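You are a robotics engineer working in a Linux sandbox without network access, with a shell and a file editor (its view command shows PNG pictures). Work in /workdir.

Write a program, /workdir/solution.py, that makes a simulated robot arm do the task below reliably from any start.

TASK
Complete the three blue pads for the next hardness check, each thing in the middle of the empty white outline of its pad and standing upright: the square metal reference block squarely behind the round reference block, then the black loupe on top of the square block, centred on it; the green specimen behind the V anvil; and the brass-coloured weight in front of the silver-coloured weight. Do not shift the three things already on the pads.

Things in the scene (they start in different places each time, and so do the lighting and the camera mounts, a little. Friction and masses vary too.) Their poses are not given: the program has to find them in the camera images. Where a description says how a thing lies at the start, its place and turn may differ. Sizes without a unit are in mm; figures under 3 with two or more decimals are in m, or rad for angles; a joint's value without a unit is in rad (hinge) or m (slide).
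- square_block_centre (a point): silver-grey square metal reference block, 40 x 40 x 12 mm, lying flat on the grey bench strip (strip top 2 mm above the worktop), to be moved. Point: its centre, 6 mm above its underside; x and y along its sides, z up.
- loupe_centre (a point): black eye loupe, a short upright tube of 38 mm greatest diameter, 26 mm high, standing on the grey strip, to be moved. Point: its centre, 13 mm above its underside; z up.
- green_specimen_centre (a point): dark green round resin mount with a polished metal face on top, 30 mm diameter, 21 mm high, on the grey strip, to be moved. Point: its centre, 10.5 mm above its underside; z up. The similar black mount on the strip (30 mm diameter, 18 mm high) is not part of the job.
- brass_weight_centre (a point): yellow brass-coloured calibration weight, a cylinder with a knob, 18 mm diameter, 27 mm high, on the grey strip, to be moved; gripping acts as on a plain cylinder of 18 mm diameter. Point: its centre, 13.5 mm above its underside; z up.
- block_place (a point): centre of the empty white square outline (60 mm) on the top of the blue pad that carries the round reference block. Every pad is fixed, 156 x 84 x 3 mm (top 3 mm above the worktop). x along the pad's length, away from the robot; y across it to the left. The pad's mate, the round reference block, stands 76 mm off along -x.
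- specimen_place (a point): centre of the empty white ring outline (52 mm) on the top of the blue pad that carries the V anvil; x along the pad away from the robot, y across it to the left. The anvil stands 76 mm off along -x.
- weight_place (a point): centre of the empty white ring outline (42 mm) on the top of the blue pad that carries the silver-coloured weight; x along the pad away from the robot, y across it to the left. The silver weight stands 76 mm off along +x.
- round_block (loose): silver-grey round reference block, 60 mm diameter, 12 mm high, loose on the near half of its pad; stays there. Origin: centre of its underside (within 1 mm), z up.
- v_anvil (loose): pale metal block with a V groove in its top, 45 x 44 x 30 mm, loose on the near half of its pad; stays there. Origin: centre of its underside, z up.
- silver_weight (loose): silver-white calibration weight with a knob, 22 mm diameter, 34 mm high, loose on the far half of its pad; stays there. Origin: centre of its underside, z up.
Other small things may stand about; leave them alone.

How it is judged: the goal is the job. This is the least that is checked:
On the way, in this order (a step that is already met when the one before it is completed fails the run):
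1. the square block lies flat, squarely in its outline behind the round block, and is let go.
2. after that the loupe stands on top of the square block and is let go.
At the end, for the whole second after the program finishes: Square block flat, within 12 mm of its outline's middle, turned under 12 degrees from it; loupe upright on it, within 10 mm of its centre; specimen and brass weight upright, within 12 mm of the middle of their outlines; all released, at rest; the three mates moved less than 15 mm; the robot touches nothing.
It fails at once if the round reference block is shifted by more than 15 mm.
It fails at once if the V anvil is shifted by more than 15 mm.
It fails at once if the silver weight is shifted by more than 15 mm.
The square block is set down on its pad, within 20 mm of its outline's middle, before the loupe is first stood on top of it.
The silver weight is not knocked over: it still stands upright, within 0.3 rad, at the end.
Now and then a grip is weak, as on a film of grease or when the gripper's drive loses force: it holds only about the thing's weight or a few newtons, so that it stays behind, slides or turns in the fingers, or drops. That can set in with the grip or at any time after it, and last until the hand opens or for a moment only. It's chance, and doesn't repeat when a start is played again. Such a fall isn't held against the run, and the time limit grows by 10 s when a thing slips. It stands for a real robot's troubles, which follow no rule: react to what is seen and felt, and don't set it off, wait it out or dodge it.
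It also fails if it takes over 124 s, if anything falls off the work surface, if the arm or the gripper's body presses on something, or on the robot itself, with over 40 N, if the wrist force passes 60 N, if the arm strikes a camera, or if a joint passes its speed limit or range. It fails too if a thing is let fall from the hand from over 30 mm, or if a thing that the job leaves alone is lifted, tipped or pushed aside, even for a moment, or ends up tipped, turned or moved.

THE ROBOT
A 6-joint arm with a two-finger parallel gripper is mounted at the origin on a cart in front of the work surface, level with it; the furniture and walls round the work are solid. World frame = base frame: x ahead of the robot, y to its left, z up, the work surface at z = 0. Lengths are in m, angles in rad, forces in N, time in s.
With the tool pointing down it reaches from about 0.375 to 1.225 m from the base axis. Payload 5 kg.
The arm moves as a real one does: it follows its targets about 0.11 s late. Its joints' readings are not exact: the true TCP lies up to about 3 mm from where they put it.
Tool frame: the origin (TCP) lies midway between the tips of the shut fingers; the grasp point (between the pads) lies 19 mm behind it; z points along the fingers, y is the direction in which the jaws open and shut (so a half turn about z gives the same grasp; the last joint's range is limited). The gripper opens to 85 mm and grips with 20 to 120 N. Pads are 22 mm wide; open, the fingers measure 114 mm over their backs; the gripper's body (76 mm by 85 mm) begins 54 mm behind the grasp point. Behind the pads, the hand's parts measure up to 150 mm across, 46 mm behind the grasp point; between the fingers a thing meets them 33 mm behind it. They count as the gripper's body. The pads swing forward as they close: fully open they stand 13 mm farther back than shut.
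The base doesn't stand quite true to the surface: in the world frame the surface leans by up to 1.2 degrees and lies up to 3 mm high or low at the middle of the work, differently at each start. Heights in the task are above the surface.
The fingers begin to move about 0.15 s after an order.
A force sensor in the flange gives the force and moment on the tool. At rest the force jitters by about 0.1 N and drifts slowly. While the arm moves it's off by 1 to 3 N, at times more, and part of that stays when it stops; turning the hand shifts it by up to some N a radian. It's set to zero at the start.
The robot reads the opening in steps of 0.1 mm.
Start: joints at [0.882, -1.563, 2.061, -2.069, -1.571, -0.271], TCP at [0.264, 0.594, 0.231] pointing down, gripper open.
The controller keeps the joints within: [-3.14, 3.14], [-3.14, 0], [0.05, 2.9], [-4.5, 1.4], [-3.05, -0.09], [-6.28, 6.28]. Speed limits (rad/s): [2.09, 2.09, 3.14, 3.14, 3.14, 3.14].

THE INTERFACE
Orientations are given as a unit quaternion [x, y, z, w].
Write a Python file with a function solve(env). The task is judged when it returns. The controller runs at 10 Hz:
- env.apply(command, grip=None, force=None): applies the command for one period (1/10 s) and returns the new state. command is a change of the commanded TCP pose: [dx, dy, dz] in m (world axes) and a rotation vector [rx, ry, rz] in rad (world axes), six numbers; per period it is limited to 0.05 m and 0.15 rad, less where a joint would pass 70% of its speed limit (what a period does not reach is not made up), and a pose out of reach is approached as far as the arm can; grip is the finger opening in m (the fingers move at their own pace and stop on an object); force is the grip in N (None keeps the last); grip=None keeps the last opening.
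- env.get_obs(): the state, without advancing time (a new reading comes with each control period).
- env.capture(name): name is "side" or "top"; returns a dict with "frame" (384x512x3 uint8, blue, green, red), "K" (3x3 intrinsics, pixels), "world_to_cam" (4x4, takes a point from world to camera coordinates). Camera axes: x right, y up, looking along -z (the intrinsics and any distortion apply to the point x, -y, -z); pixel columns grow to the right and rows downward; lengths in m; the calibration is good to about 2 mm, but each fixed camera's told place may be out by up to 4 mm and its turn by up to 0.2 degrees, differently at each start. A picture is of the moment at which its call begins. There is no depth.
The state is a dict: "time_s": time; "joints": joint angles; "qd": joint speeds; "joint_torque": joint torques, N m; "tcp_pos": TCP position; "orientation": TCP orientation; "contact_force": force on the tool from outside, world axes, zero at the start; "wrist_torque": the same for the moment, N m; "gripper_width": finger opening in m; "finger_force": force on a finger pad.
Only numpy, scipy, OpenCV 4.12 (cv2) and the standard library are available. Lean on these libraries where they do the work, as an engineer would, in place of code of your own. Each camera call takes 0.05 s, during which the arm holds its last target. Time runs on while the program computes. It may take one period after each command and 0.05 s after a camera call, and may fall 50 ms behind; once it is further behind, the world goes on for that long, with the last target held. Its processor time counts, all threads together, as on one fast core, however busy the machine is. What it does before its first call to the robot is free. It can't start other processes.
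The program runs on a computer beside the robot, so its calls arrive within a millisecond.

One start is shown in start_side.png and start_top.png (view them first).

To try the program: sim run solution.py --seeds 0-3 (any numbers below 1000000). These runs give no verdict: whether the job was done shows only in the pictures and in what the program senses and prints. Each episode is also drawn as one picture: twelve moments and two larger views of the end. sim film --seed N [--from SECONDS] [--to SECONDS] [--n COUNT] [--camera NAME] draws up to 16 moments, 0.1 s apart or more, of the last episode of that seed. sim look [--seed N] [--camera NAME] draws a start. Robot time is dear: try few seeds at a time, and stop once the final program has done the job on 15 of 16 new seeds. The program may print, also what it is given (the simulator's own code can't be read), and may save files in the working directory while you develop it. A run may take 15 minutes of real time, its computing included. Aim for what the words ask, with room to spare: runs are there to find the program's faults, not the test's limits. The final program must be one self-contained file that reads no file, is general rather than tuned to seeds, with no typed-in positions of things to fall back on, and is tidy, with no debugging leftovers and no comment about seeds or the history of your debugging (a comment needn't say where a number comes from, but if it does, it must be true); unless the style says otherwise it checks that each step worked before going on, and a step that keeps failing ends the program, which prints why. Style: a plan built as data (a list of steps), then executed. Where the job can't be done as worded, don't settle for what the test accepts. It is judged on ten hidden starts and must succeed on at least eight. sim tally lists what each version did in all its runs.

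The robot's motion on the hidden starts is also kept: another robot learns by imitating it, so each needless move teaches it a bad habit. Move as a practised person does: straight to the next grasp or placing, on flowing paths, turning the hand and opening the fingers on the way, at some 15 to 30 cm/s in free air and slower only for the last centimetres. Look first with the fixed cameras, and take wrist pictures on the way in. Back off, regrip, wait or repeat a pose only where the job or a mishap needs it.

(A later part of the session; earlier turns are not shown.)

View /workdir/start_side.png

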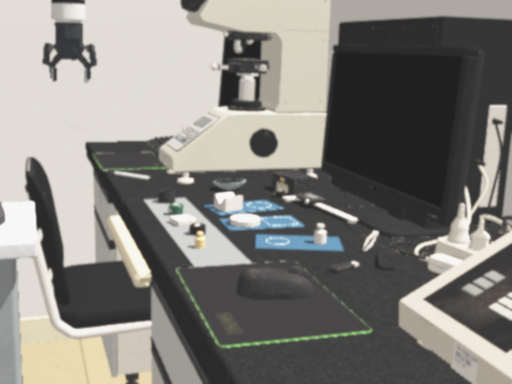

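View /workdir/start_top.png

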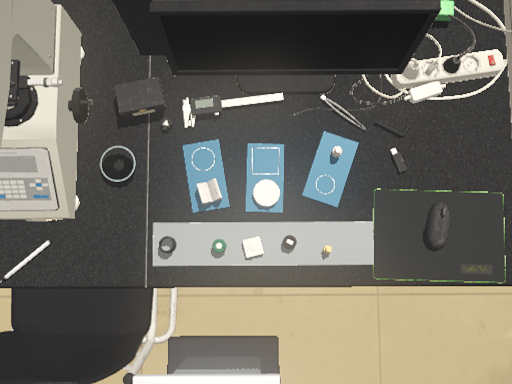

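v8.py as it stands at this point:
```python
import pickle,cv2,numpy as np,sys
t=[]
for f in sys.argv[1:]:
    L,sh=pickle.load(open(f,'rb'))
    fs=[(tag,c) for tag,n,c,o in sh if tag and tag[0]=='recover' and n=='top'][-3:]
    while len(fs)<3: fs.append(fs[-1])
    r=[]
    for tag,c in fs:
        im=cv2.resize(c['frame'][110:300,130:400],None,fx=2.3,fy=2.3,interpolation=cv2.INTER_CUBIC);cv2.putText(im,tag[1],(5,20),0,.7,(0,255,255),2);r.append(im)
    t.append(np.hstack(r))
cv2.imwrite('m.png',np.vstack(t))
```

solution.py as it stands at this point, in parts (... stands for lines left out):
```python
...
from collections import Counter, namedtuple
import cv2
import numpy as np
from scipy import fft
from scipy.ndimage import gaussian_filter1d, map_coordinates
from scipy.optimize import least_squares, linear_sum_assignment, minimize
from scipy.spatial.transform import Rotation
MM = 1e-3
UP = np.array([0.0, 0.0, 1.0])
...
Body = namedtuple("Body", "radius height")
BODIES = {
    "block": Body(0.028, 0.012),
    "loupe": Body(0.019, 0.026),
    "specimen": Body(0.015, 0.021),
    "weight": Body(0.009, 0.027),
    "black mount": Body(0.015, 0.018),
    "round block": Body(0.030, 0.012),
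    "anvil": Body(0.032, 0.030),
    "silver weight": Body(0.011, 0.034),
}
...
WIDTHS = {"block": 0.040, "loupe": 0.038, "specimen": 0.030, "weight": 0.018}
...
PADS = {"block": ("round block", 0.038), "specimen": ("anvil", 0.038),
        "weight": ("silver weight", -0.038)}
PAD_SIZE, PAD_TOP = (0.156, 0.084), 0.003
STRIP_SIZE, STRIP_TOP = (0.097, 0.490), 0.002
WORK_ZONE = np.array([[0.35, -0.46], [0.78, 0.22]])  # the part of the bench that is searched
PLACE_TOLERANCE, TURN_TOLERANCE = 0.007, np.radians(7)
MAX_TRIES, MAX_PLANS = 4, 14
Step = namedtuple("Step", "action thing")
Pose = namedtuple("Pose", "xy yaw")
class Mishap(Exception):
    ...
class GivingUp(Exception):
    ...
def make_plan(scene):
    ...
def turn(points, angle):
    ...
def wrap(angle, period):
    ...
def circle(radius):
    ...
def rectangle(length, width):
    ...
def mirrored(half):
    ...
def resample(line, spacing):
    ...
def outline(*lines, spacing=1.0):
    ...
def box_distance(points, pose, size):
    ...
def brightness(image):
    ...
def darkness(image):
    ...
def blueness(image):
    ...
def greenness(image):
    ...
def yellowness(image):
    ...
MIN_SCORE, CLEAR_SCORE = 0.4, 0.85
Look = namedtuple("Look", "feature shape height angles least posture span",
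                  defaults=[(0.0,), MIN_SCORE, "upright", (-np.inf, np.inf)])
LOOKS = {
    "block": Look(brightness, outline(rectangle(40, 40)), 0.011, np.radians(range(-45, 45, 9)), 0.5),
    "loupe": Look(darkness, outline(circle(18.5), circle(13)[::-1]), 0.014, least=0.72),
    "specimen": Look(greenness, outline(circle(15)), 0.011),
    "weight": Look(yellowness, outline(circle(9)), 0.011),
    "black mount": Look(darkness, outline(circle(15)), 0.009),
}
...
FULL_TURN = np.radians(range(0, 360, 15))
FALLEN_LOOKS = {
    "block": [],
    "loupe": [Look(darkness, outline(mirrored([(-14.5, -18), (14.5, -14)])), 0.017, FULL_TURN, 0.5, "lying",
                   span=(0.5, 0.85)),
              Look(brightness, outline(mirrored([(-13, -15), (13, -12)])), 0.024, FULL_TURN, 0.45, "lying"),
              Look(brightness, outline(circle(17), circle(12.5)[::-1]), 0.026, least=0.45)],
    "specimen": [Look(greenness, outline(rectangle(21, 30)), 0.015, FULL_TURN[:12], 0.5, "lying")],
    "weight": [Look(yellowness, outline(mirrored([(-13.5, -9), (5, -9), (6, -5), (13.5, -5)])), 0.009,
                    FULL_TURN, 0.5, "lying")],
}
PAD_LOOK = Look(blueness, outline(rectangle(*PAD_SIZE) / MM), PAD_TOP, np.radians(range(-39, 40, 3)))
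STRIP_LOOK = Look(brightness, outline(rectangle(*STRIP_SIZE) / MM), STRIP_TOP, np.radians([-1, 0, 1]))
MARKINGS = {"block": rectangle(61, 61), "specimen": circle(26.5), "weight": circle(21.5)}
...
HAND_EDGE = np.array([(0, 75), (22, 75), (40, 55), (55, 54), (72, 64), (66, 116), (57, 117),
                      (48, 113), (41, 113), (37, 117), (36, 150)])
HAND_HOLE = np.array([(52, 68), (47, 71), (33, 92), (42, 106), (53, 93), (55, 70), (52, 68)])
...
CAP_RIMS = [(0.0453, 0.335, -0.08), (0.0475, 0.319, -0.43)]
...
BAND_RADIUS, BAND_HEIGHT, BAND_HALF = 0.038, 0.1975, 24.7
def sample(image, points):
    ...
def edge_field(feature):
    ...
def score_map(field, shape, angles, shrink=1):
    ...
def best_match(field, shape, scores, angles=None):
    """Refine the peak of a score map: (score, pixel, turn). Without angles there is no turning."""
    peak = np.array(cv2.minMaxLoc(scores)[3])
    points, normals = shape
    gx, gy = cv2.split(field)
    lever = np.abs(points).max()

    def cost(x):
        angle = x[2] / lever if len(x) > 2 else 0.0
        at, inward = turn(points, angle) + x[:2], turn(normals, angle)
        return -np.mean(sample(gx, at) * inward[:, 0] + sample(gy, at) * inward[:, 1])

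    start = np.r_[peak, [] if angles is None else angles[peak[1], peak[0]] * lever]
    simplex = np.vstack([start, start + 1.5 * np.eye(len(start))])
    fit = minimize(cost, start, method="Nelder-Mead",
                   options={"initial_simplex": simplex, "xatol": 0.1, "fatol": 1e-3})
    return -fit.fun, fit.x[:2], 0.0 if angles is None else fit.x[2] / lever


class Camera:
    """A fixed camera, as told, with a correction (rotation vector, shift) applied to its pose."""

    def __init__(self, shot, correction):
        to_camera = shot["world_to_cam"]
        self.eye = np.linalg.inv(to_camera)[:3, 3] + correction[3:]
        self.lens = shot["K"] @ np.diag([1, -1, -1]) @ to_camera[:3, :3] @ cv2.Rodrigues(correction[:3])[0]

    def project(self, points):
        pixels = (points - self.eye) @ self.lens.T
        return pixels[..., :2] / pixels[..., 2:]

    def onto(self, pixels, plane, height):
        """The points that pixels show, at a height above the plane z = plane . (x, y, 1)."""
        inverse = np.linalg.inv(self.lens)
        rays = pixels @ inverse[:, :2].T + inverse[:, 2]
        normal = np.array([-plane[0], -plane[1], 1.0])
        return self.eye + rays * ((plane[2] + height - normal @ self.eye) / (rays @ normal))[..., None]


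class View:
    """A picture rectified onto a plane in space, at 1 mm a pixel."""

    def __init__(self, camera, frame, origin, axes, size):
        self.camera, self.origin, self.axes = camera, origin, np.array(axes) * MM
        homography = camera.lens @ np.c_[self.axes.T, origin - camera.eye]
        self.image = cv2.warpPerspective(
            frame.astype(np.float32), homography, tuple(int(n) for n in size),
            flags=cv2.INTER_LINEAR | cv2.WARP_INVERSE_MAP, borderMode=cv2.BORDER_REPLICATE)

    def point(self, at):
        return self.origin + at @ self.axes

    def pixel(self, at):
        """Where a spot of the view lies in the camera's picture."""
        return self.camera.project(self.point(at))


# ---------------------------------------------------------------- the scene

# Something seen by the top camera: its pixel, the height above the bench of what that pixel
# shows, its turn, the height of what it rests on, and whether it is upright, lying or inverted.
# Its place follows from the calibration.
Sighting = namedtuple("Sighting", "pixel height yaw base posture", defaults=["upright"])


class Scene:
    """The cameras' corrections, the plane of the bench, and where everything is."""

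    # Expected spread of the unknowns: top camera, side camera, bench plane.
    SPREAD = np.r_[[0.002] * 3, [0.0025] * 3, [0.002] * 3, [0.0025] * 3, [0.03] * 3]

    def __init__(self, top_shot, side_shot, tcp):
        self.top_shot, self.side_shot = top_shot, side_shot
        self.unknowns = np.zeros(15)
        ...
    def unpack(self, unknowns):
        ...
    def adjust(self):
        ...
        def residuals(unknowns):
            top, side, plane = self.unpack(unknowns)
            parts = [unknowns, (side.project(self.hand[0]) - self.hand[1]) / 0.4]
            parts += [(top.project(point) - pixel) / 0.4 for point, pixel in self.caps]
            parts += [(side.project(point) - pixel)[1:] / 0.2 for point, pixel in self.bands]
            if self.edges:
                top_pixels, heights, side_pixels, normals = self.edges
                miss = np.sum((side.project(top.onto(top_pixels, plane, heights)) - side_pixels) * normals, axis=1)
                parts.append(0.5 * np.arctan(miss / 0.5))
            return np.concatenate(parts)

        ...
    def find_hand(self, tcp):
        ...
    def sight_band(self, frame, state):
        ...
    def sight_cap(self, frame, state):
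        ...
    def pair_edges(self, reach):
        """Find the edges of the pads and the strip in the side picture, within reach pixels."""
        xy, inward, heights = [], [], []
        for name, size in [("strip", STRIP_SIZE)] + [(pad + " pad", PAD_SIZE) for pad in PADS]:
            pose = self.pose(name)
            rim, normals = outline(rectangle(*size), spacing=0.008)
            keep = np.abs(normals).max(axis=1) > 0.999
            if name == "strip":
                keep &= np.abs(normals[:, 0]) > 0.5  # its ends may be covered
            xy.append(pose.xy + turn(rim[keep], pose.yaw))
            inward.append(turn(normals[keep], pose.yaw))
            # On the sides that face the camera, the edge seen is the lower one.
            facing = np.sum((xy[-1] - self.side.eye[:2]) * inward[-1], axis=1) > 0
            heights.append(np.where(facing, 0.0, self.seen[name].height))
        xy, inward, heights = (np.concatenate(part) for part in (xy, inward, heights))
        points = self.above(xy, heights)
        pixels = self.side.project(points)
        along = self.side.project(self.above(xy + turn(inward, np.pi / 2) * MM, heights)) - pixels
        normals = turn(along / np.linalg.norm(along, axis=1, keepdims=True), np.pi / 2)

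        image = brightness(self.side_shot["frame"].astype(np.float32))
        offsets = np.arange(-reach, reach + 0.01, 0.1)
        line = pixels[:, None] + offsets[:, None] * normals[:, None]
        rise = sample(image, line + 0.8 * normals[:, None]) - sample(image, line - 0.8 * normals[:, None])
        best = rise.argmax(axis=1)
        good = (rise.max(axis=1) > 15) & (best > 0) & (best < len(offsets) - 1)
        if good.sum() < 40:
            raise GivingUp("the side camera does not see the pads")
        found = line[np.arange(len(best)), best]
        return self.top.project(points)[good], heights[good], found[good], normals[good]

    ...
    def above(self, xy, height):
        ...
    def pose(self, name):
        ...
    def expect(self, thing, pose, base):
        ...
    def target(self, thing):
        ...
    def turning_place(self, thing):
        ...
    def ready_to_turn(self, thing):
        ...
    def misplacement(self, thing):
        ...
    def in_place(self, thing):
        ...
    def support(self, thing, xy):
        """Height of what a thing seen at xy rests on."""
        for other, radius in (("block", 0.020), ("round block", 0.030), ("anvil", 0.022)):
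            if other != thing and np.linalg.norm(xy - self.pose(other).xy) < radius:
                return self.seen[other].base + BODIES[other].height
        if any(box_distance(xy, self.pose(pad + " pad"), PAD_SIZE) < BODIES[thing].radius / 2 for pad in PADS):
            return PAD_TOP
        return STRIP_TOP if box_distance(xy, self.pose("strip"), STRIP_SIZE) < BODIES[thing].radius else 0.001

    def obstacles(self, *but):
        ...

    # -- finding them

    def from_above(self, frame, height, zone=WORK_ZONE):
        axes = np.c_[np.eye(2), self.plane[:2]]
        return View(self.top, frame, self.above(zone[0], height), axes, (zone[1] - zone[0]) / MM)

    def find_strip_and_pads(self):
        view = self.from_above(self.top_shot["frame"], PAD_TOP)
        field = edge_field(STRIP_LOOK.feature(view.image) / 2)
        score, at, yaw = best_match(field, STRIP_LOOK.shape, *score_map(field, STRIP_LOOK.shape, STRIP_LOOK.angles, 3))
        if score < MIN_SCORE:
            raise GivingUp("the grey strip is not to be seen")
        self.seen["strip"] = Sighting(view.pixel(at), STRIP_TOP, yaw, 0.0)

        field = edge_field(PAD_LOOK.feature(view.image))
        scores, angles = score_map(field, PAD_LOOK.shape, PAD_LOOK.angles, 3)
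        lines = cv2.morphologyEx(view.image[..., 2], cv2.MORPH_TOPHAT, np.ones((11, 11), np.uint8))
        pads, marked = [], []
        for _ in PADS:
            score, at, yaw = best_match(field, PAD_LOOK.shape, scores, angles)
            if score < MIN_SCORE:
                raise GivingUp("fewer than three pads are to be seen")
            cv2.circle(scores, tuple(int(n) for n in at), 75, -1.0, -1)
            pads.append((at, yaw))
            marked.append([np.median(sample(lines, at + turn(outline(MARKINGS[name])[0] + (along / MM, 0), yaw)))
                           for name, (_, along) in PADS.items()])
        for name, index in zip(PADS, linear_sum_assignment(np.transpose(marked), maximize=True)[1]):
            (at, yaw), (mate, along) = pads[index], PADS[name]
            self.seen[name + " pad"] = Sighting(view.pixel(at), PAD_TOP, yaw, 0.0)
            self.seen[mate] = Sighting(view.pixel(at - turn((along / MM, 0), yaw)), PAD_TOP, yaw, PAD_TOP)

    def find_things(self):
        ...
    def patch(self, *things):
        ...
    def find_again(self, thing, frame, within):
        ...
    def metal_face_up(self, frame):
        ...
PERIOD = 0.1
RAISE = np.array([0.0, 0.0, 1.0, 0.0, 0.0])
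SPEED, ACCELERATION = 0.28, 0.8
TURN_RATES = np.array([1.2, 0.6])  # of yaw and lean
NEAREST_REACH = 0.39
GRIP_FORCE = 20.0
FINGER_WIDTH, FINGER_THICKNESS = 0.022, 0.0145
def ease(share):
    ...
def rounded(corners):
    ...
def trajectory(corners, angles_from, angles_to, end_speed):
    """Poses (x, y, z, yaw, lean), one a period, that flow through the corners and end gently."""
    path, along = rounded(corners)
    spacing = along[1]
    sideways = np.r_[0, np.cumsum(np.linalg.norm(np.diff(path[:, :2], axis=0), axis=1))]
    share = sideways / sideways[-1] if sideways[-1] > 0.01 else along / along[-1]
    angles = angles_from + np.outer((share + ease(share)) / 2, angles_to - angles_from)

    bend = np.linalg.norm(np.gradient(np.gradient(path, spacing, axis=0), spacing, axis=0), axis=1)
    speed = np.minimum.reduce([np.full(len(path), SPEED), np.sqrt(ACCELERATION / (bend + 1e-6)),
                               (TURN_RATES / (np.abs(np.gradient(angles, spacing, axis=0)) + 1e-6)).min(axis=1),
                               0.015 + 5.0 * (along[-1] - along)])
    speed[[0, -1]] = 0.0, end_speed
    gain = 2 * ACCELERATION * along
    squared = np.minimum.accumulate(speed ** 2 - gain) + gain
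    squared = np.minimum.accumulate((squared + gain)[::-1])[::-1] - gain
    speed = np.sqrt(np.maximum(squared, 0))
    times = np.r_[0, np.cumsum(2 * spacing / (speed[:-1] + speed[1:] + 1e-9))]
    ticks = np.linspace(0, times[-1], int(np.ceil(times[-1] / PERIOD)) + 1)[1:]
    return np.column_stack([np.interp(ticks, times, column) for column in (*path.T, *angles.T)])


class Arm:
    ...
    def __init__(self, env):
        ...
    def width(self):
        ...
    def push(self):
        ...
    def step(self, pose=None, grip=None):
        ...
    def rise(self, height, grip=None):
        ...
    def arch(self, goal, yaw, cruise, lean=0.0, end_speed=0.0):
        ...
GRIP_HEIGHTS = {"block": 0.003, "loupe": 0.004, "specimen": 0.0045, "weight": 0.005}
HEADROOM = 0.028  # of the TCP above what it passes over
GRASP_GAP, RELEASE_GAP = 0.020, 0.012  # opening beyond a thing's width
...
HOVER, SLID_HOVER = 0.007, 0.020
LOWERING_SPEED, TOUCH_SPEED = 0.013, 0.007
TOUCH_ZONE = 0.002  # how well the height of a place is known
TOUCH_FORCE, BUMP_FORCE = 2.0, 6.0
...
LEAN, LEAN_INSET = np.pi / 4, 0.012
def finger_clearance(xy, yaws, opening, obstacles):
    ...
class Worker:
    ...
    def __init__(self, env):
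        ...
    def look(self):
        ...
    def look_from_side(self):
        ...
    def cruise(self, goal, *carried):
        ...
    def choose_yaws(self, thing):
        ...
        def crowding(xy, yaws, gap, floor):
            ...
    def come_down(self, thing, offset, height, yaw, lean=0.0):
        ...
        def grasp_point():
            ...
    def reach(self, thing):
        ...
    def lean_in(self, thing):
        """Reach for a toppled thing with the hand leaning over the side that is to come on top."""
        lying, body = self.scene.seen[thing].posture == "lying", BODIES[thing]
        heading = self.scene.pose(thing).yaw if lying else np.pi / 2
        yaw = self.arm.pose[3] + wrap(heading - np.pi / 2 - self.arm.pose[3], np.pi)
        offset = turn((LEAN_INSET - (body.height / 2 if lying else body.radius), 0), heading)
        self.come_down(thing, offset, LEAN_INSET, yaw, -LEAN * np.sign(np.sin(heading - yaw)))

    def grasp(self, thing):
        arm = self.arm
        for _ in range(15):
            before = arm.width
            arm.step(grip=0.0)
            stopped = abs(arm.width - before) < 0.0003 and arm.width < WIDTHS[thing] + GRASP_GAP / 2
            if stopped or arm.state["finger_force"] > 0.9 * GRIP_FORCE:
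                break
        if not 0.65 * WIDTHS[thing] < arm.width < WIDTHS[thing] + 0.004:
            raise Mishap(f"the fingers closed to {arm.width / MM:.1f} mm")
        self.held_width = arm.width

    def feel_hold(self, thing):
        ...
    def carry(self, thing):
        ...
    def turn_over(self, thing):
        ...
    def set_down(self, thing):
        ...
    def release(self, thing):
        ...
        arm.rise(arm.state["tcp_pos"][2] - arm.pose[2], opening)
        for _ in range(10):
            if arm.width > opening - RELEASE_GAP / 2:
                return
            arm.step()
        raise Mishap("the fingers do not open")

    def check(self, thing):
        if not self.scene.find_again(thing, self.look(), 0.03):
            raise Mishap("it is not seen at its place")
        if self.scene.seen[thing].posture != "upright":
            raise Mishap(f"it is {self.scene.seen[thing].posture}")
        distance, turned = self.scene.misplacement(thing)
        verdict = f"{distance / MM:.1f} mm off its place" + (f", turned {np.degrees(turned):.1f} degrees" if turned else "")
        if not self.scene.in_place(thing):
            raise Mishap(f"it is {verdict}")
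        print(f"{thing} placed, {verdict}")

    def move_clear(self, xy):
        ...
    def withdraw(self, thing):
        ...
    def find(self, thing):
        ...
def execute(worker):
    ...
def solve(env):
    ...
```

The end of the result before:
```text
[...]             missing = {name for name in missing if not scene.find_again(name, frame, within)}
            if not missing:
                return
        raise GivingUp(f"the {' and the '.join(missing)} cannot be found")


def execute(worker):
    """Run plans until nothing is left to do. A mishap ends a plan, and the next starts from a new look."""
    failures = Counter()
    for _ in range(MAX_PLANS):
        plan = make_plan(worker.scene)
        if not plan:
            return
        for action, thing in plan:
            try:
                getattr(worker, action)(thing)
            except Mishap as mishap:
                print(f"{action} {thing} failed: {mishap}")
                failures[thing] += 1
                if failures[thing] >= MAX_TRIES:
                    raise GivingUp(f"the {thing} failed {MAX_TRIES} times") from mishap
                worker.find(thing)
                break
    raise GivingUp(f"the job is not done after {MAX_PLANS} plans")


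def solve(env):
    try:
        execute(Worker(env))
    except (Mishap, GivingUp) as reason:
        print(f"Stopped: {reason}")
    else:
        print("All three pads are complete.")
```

```bash
cd /workdir; python3 v9.py x logs/1799222975_3702.pkl; sed -i "s/=='recover'/=='find'/" v8.py; python3 v8.py logs/1799222975_3702.pkl
```

View /workdir/m.png

```text
1799222975_3702.pkl bl[0.76]up bl[0.8]up lo[0.38, 0.27, 0.41, 0.17]NO lo[0.37, 0.26, 0.41, 0.16]NO
```

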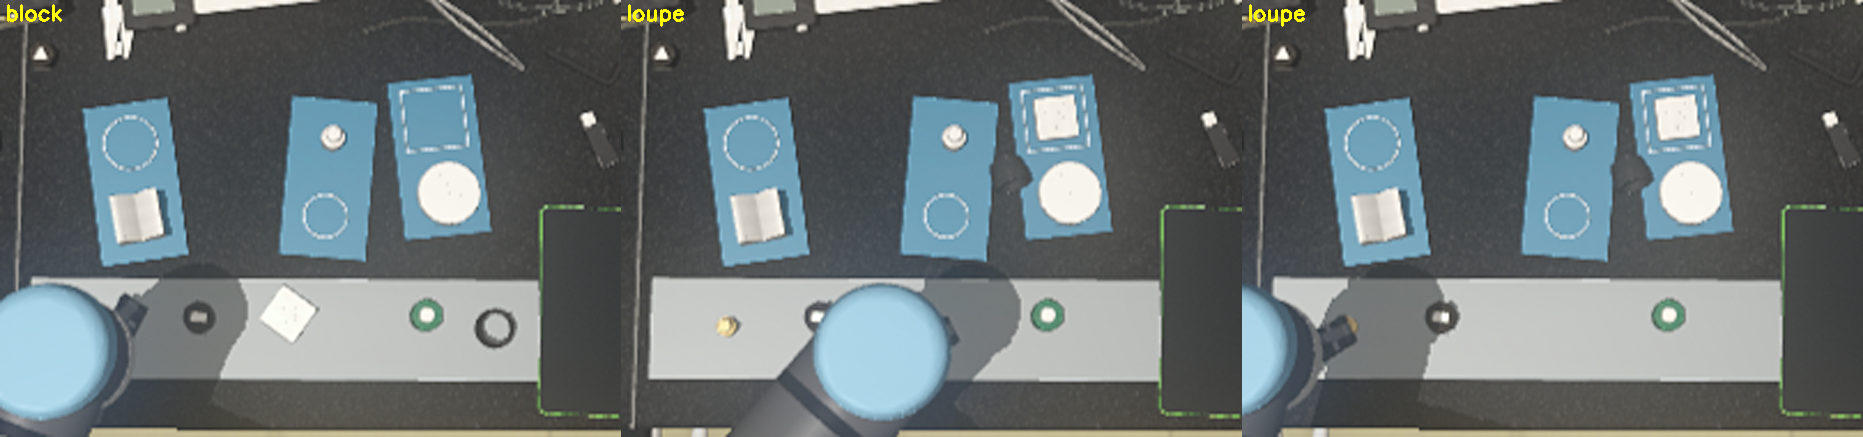

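```bash
cd /workdir; python3 - <<'E'
s=open('solution.py').read()
def rep(a,b):
    global s
    assert a in s,a
    s=s.replace(a,b)
rep("< BODIES[thing].radius else 0.001","< BODIES[thing].radius else 0.0")
rep('''        verdict = f"{distance / MM:.1f} mm off its place" + (f", turned {np.degrees(turned):.1f} degrees" if turned else "")
''','''        verdict = f"{distance / MM:.1f} mm off its place"
        if turned:
            verdict += f", turned {np.degrees(turned):.1f} degrees"
''')
rep("            keep = np.abs(normals).max(axis=1) > 0.999\n","            keep = np.abs(normals).max(axis=1) > 0.999  # not the corners\n")
rep("                parts.append(0.5 * np.arctan(miss / 0.5))\n","                parts.append(0.5 * np.arctan(miss / 0.5))  # a wrongly paired edge counts for little\n")
rep("    gain = 2 * ACCELERATION * along\n","    gain = 2 * ACCELERATION * along  # limit the acceleration, forwards and then backwards\n")
rep("# Expected spread of the unknowns: top camera, side camera, bench plane.","# Expected spread of the unknowns: turn and shift of the top and the side camera, bench plane.")
rep("    def find_strip_and_pads(self):\n",'    def find_strip_and_pads(self):\n        """Find the strip and the pads by their edges, and tell the pads apart by their outlines."""\n')
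rep("    def grasp(self, thing):\n",'    def grasp(self, thing):\n        """Close the fingers and make sure they have stopped on the thing."""\n')
rep("    def check(self, thing):\n",'    def check(self, thing):\n        """Make sure, in the top picture, that the thing stands upright at its place."""\n')
open('solution.py','w').write(s)
E
awk 'length>120' solution.py; sim run solution.py --seeds 1000-1015 | tee final.txt | grep -v drawn
```

```text
seed 1000: ran (27.77 s, 0.17 s of it while the program computed)
  peaks (forces smoothed over 0.04 s; joint_speed as a share of its limit): {'wrist_N': 15.13, 'joint_speed': 0.47}
  printed:
    block placed, 1.2 mm off its place, turned 0.4 degrees
    loupe placed, 1.0 mm off its place
    specimen placed, 1.7 mm off its place
    weight placed, 1.0 mm off its place
    All three pads are complete.
seed 1001: ran (26.02 s, 0.12 s of it while the program computed)
  peaks (forces smoothed over 0.04 s; joint_speed as a share of its limit): {'wrist_N': 14.59, 'joint_speed': 0.34}
  printed:
    block placed, 1.5 mm off its place, turned 0.6 degrees
    loupe placed, 1.1 mm off its place
    specimen placed, 0.6 mm off its place
    weight placed, 0.4 mm off its place
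    All three pads are complete.
seed 1002: ran (26.7 s, 0.1 s of it while the program computed)
  peaks (forces smoothed over 0.04 s; joint_speed as a share of its limit): {'wrist_N': 15.52, 'joint_speed': 0.34}
  printed:
    block placed, 6.2 mm off its place, turned 0.3 degrees
    loupe placed, 1.7 mm off its place
    specimen placed, 1.5 mm off its place
    weight placed, 1.7 mm off its place
    All three pads are complete.
seed 1003: ran (25.88 s, 0.18 s of it while the program computed)
  peaks (forces smoothed over 0.04 s; joint_speed as a share of its limit): {'wrist_N': 13.84, 'joint_speed': 0.36}
  printed:
    block placed, 1.1 mm off its place, turned 1.5 degrees
    loupe placed, 1.3 mm off its place
    specimen placed, 0.8 mm off its place
    weight placed, 0.4 mm off its place
    All three pads are complete.
seed 1004: ran (27.0 s, 0.1 s of it while the program computed)
  peaks (forces smoothed over 0.04 s; joint_speed as a share of its limit): {'wrist_N': 12.63, 'joint_speed': 0.3}
  printed:
    block placed, 0.5 mm off its place, turned 0.8 degrees
    loupe placed, 1.5 mm off its place
    specimen placed, 1.2 mm off its place
    weight placed, 1.1 mm off its place
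    All three pads are complete.
seed 1005: ran (28.59 s, 0.09 s of it while the program computed)
  peaks (forces smoothed over 0.04 s; joint_speed as a share of its limit): {'wrist_N': 12.72, 'joint_speed': 0.34}
  printed:
    block placed, 2.1 mm off its place, turned 0.6 degrees
    loupe placed, 1.1 mm off its place
    specimen placed, 0.2 mm off its place
    weight placed, 1.7 mm off its place
    All three pads are complete.
seed 1006: ran (25.15 s, 0.15 s of it while the program computed)
  peaks (forces smoothed over 0.04 s; joint_speed as a share of its limit): {'wrist_N': 17.08, 'joint_speed': 0.46}
  printed:
    block placed, 0.8 mm off its place, turned 0.3 degrees
    loupe placed, 0.7 mm off its place
    specimen placed, 1.0 mm off its place
    weight placed, 0.7 mm off its place
    All three pads are complete.
seed 1007: ran (28.94 s, 0.14 s of it while the program computed)
  peaks (forces smoothed over 0.04 s; joint_speed as a share of its limit): {'wrist_N': 14.95, 'joint_speed': 0.52}
  printed:
    block placed, 1.8 mm off its place, turned 0.3 degrees
    loupe placed, 1.6 mm off its place
    specimen placed, 2.0 mm off its place
    weight placed, 1.1 mm off its place
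    All three pads are complete.
seed 1008: ran (26.58 s, 0.08 s of it while the program computed)
  peaks (forces smoothed over 0.04 s; joint_speed as a share of its limit): {'wrist_N': 19.95, 'joint_speed': 0.42}
  printed:
    block placed, 0.5 mm off its place, turned 0.3 degrees
    loupe placed, 1.9 mm off its place
    specimen placed, 1.5 mm off its place
    weight placed, 1.1 mm off its place
    All three pads are complete.
seed 1009: ran (27.41 s, 0.21 s of it while the program computed)
  peaks (forces smoothed over 0.04 s; joint_speed as a share of its limit): {'wrist_N': 24.46, 'joint_speed': 0.39}
  printed:
    block placed, 2.7 mm off its place, turned 3.0 degrees
    loupe placed, 1.5 mm off its place
    specimen placed, 1.1 mm off its place
    weight placed, 0.5 mm off its place
    All three pads are complete.
seed 1010: ran (25.95 s, 0.15 s of it while the program computed)
  peaks (forces smoothed over 0.04 s; joint_speed as a share of its limit): {'wrist_N': 20.33, 'joint_speed': 0.32}
  printed:
    block placed, 5.1 mm off its place, turned 0.3 degrees
    loupe placed, 2.1 mm off its place
    specimen placed, 3.2 mm off its place
    weight placed, 3.0 mm off its place
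    All three pads are complete.
seed 1011: ran (28.55 s, 0.15 s of it while the program computed)
  peaks (forces smoothed over 0.04 s; joint_speed as a share of its limit): {'wrist_N': 16.6, 'joint_speed': 0.45}
  printed:
    block placed, 0.5 mm off its place, turned 1.2 degrees
    loupe placed, 1.1 mm off its place
    specimen placed, 0.3 mm off its place
    weight placed, 0.4 mm off its place
    All three pads are complete.
seed 1012: ran (27.92 s, 0.12 s of it while the program computed)
  peaks (forces smoothed over 0.04 s; joint_speed as a share of its limit): {'wrist_N': 16.46, 'joint_speed': 0.34}
  printed:
    block placed, 2.6 mm off its place, turned 0.9 degrees
    loupe placed, 2.5 mm off its place
    specimen placed, 2.1 mm off its place
    weight placed, 1.3 mm off its place
    All three pads are complete.
seed 1013: ran (29.32 s, 0.07 s of it while the program computed)
  peaks (forces smoothed over 0.04 s; joint_speed as a share of its limit): {'wrist_N': 15.09, 'joint_speed': 0.33}
  printed:
    carry block failed: it slipped from the fingers
    block placed, 1.1 mm off its place, turned 2.1 degrees
    loupe placed, 0.7 mm off its place
    specimen placed, 1.2 mm off its place
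    weight placed, 1.1 mm off its place
    All three pads are complete.
seed 1014: ran (28.28 s, 0.08 s of it while the program computed)
  peaks (forces smoothed over 0.04 s; joint_speed as a share of its limit): {'wrist_N': 19.86, 'joint_speed': 0.36}
  printed:
    block placed, 3.0 mm off its place, turned 1.2 degrees
    loupe placed, 2.6 mm off its place
    specimen placed, 1.6 mm off its place
    weight placed, 1.2 mm off its place
    All three pads are complete.
seed 1015: ran (26.88 s, 0.08 s of it while the program computed)
  peaks (forces smoothed over 0.04 s; joint_speed as a share of its limit): {'wrist_N': 10.57, 'joint_speed': 0.31}
  printed:
    block placed, 2.0 mm off its place, turned 0.7 degrees
    loupe placed, 1.0 mm off its place
    specimen placed, 0.4 mm off its place
    weight placed, 0.3 mm off its place
    All three pads are complete.
16 run
```

```bash
cd /workdir; python3 - <<'E'
import re,cv2,numpy as np
fs=re.findall(r'seed (\d+) drawn, picture: (\S+)',open('final.txt').read());print(len(fs))
T=[];U=[]
for s,f in fs:
    im=cv2.imread(f);a=cv2.resize(im[810:1000,170:460],None,fx=1.65,fy=1.65,interpolation=cv2.INTER_CUBIC);b=cv2.resize(im[860:990,760:1050],None,fx=1.65,fy=1.65,interpolation=cv2.INTER_CUBIC)
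    t=cv2.convertScaleAbs(np.vstack([a,b]),alpha=1.4);cv2.putText(t,s,(4,18),0,.6,(0,255,255),2);T.append(t)
T+=[T[0]*0]*(-len(T)%4)
cv2.imwrite('m.png',np.vstack([np.hstack(T[i:i+4]) for i in range(0,len(T),4)]))
E
sim tally | tail -8
```

View /workdir/m.png

```text
16
version 7, probe2.py: 8 runs, on seeds 2-9; peak wrist force 22 N, highest fall 0 mm, largest shift of a thing to be left alone 0 mm
version 8, probe.py: 3 runs, on seeds 2-4; peak wrist force 64 N, highest fall 0 mm, largest shift of a thing to be left alone 0 mm
version 9, probe.py: 3 runs, on seeds 2-4; peak wrist force 54 N, highest fall 0 mm, largest shift of a thing to be left alone 0 mm
version 10, dev.py: 12 runs, on seeds 10-21; peak wrist force 50 N, highest fall 0 mm, largest shift of a thing to be left alone 0 mm
version 11, drop.py: 8 runs, on seeds 30-33; peak wrist force 22 N, highest fall 47 mm, largest shift of a thing to be left alone 0 mm
version 12, probe.py: 1 runs, on seeds 10; peak wrist force 20 N, highest fall 0 mm, largest shift of a thing to be left alone 0 mm
version 13, drop2.py: 3 runs, on seeds 30,34-35; peak wrist force 22 N, highest fall 42 mm, largest shift of a thing to be left alone 0 mm
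version 14, solution.py as it stands: 16 runs, on seeds 1000-1015; peak wrist force 24 N, highest fall 0 mm, largest shift of a thing to be left alone 0 mm
```

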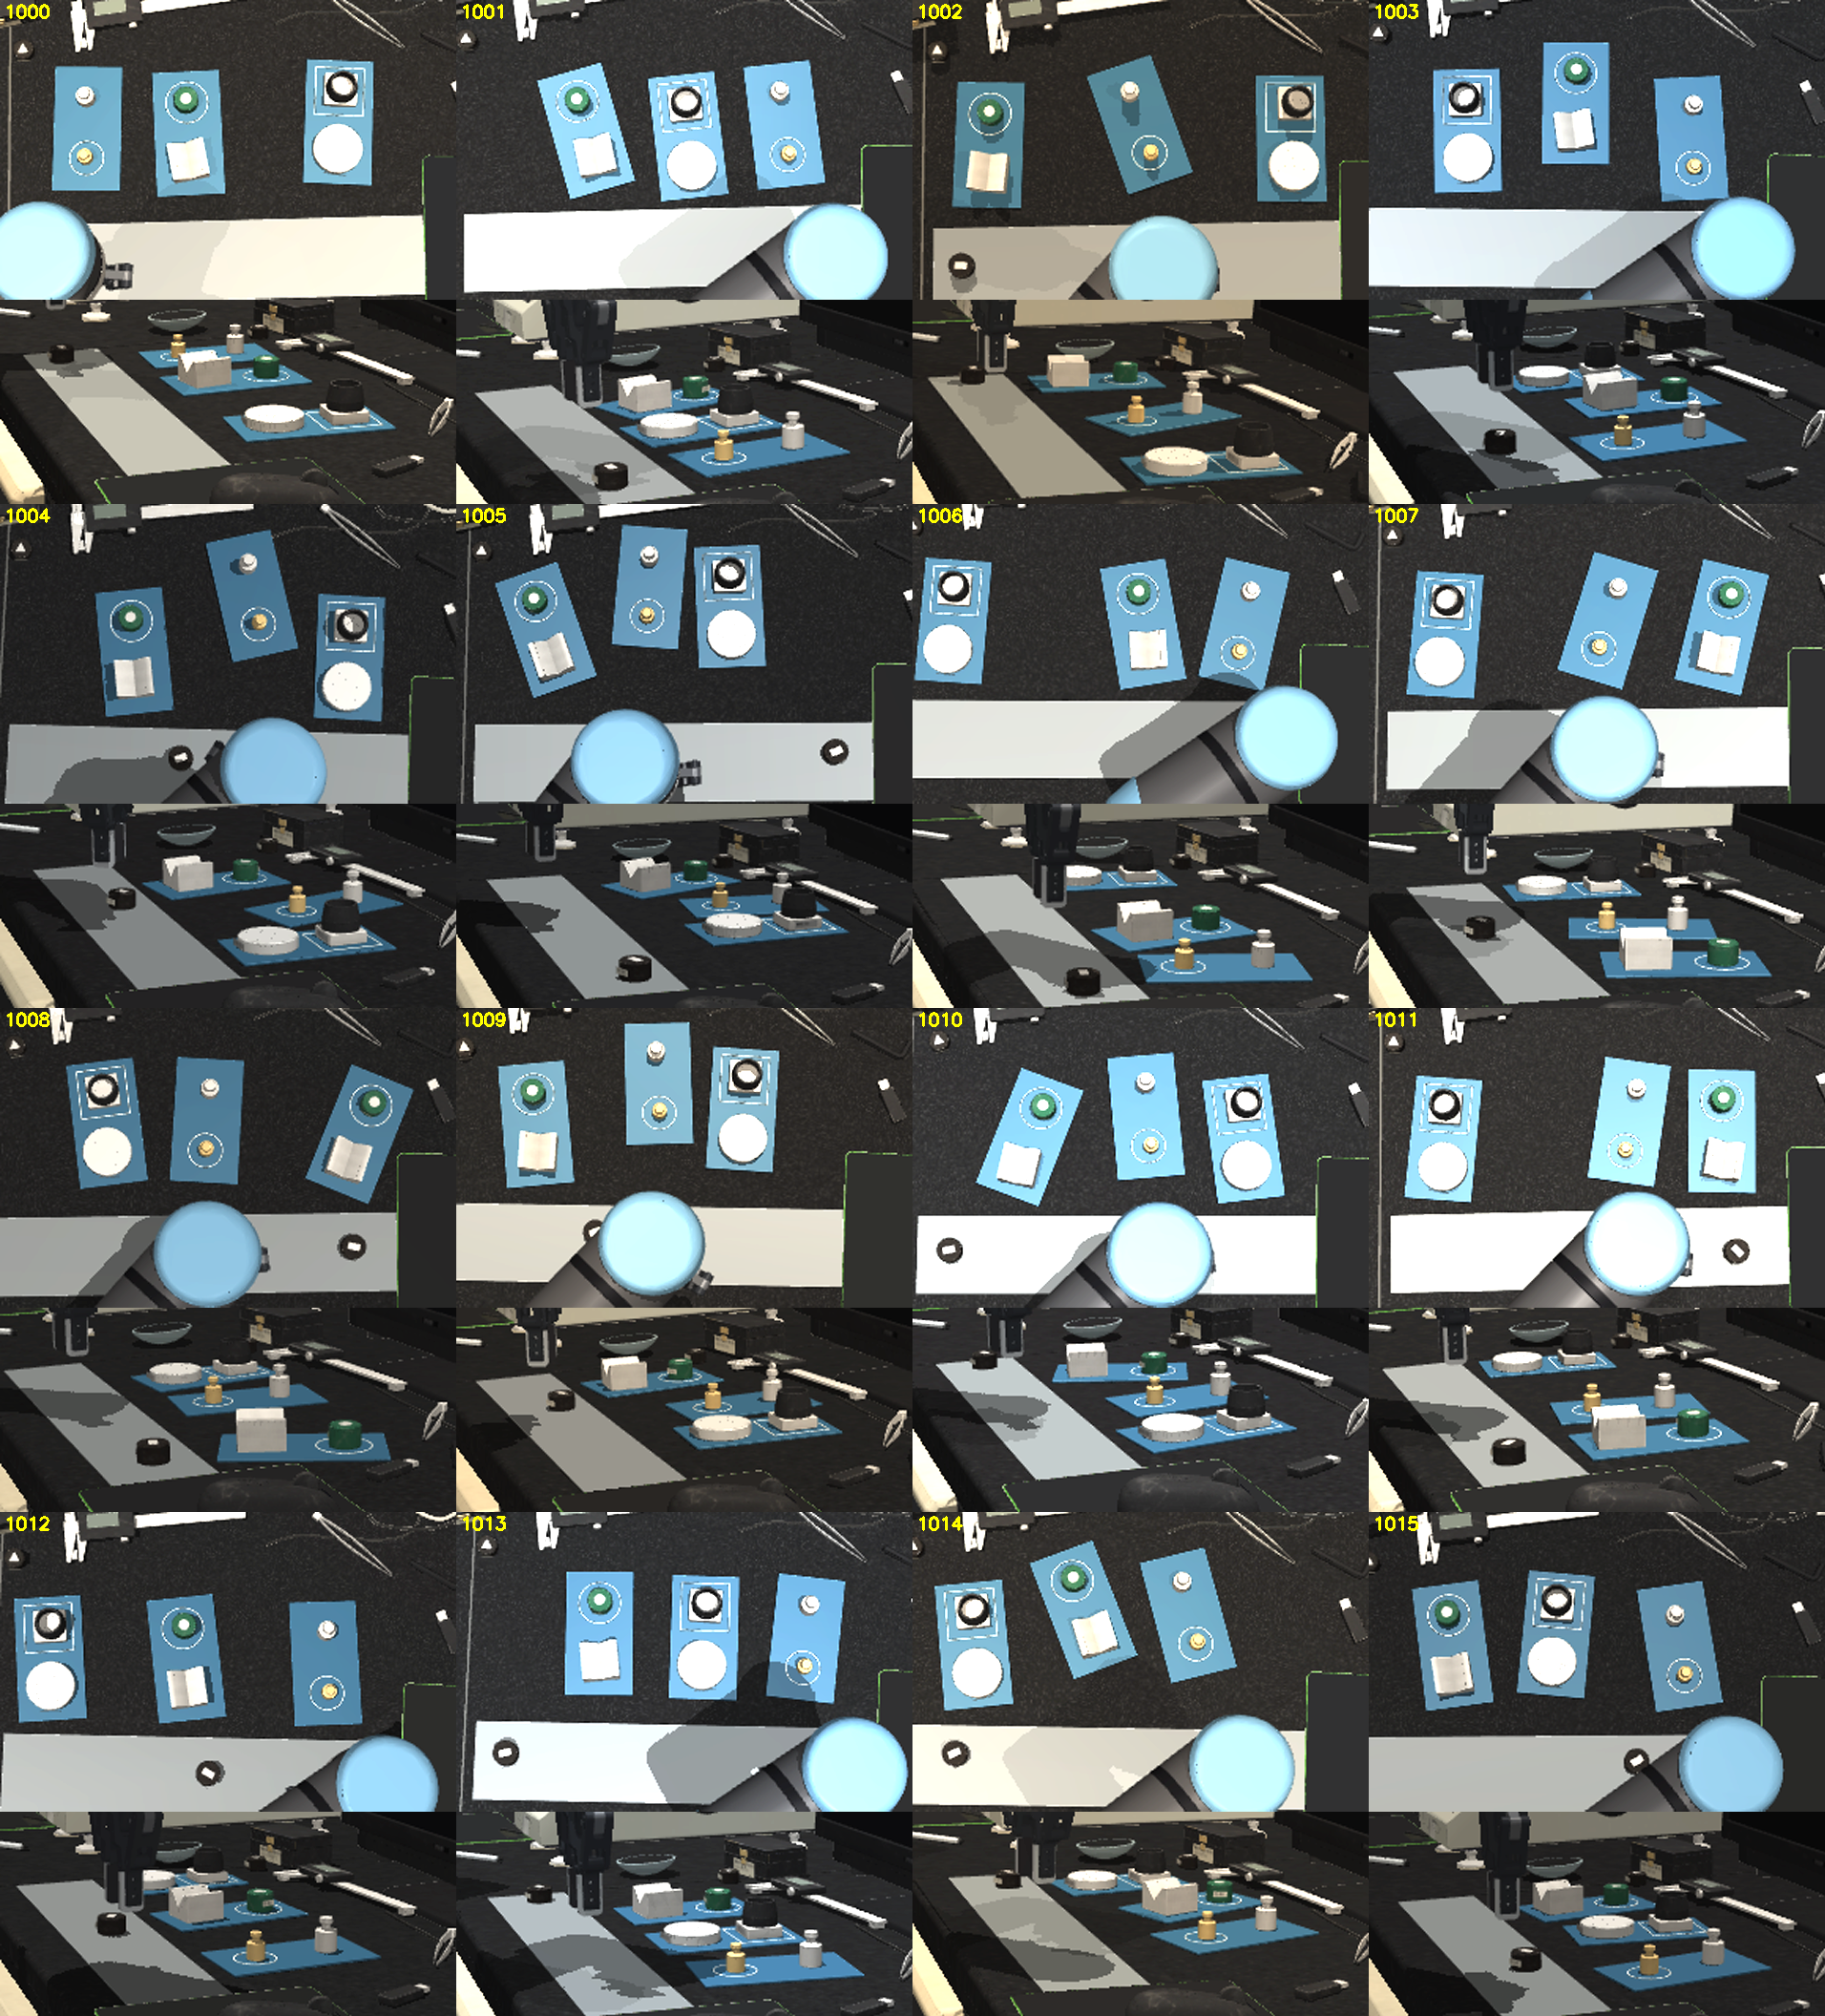

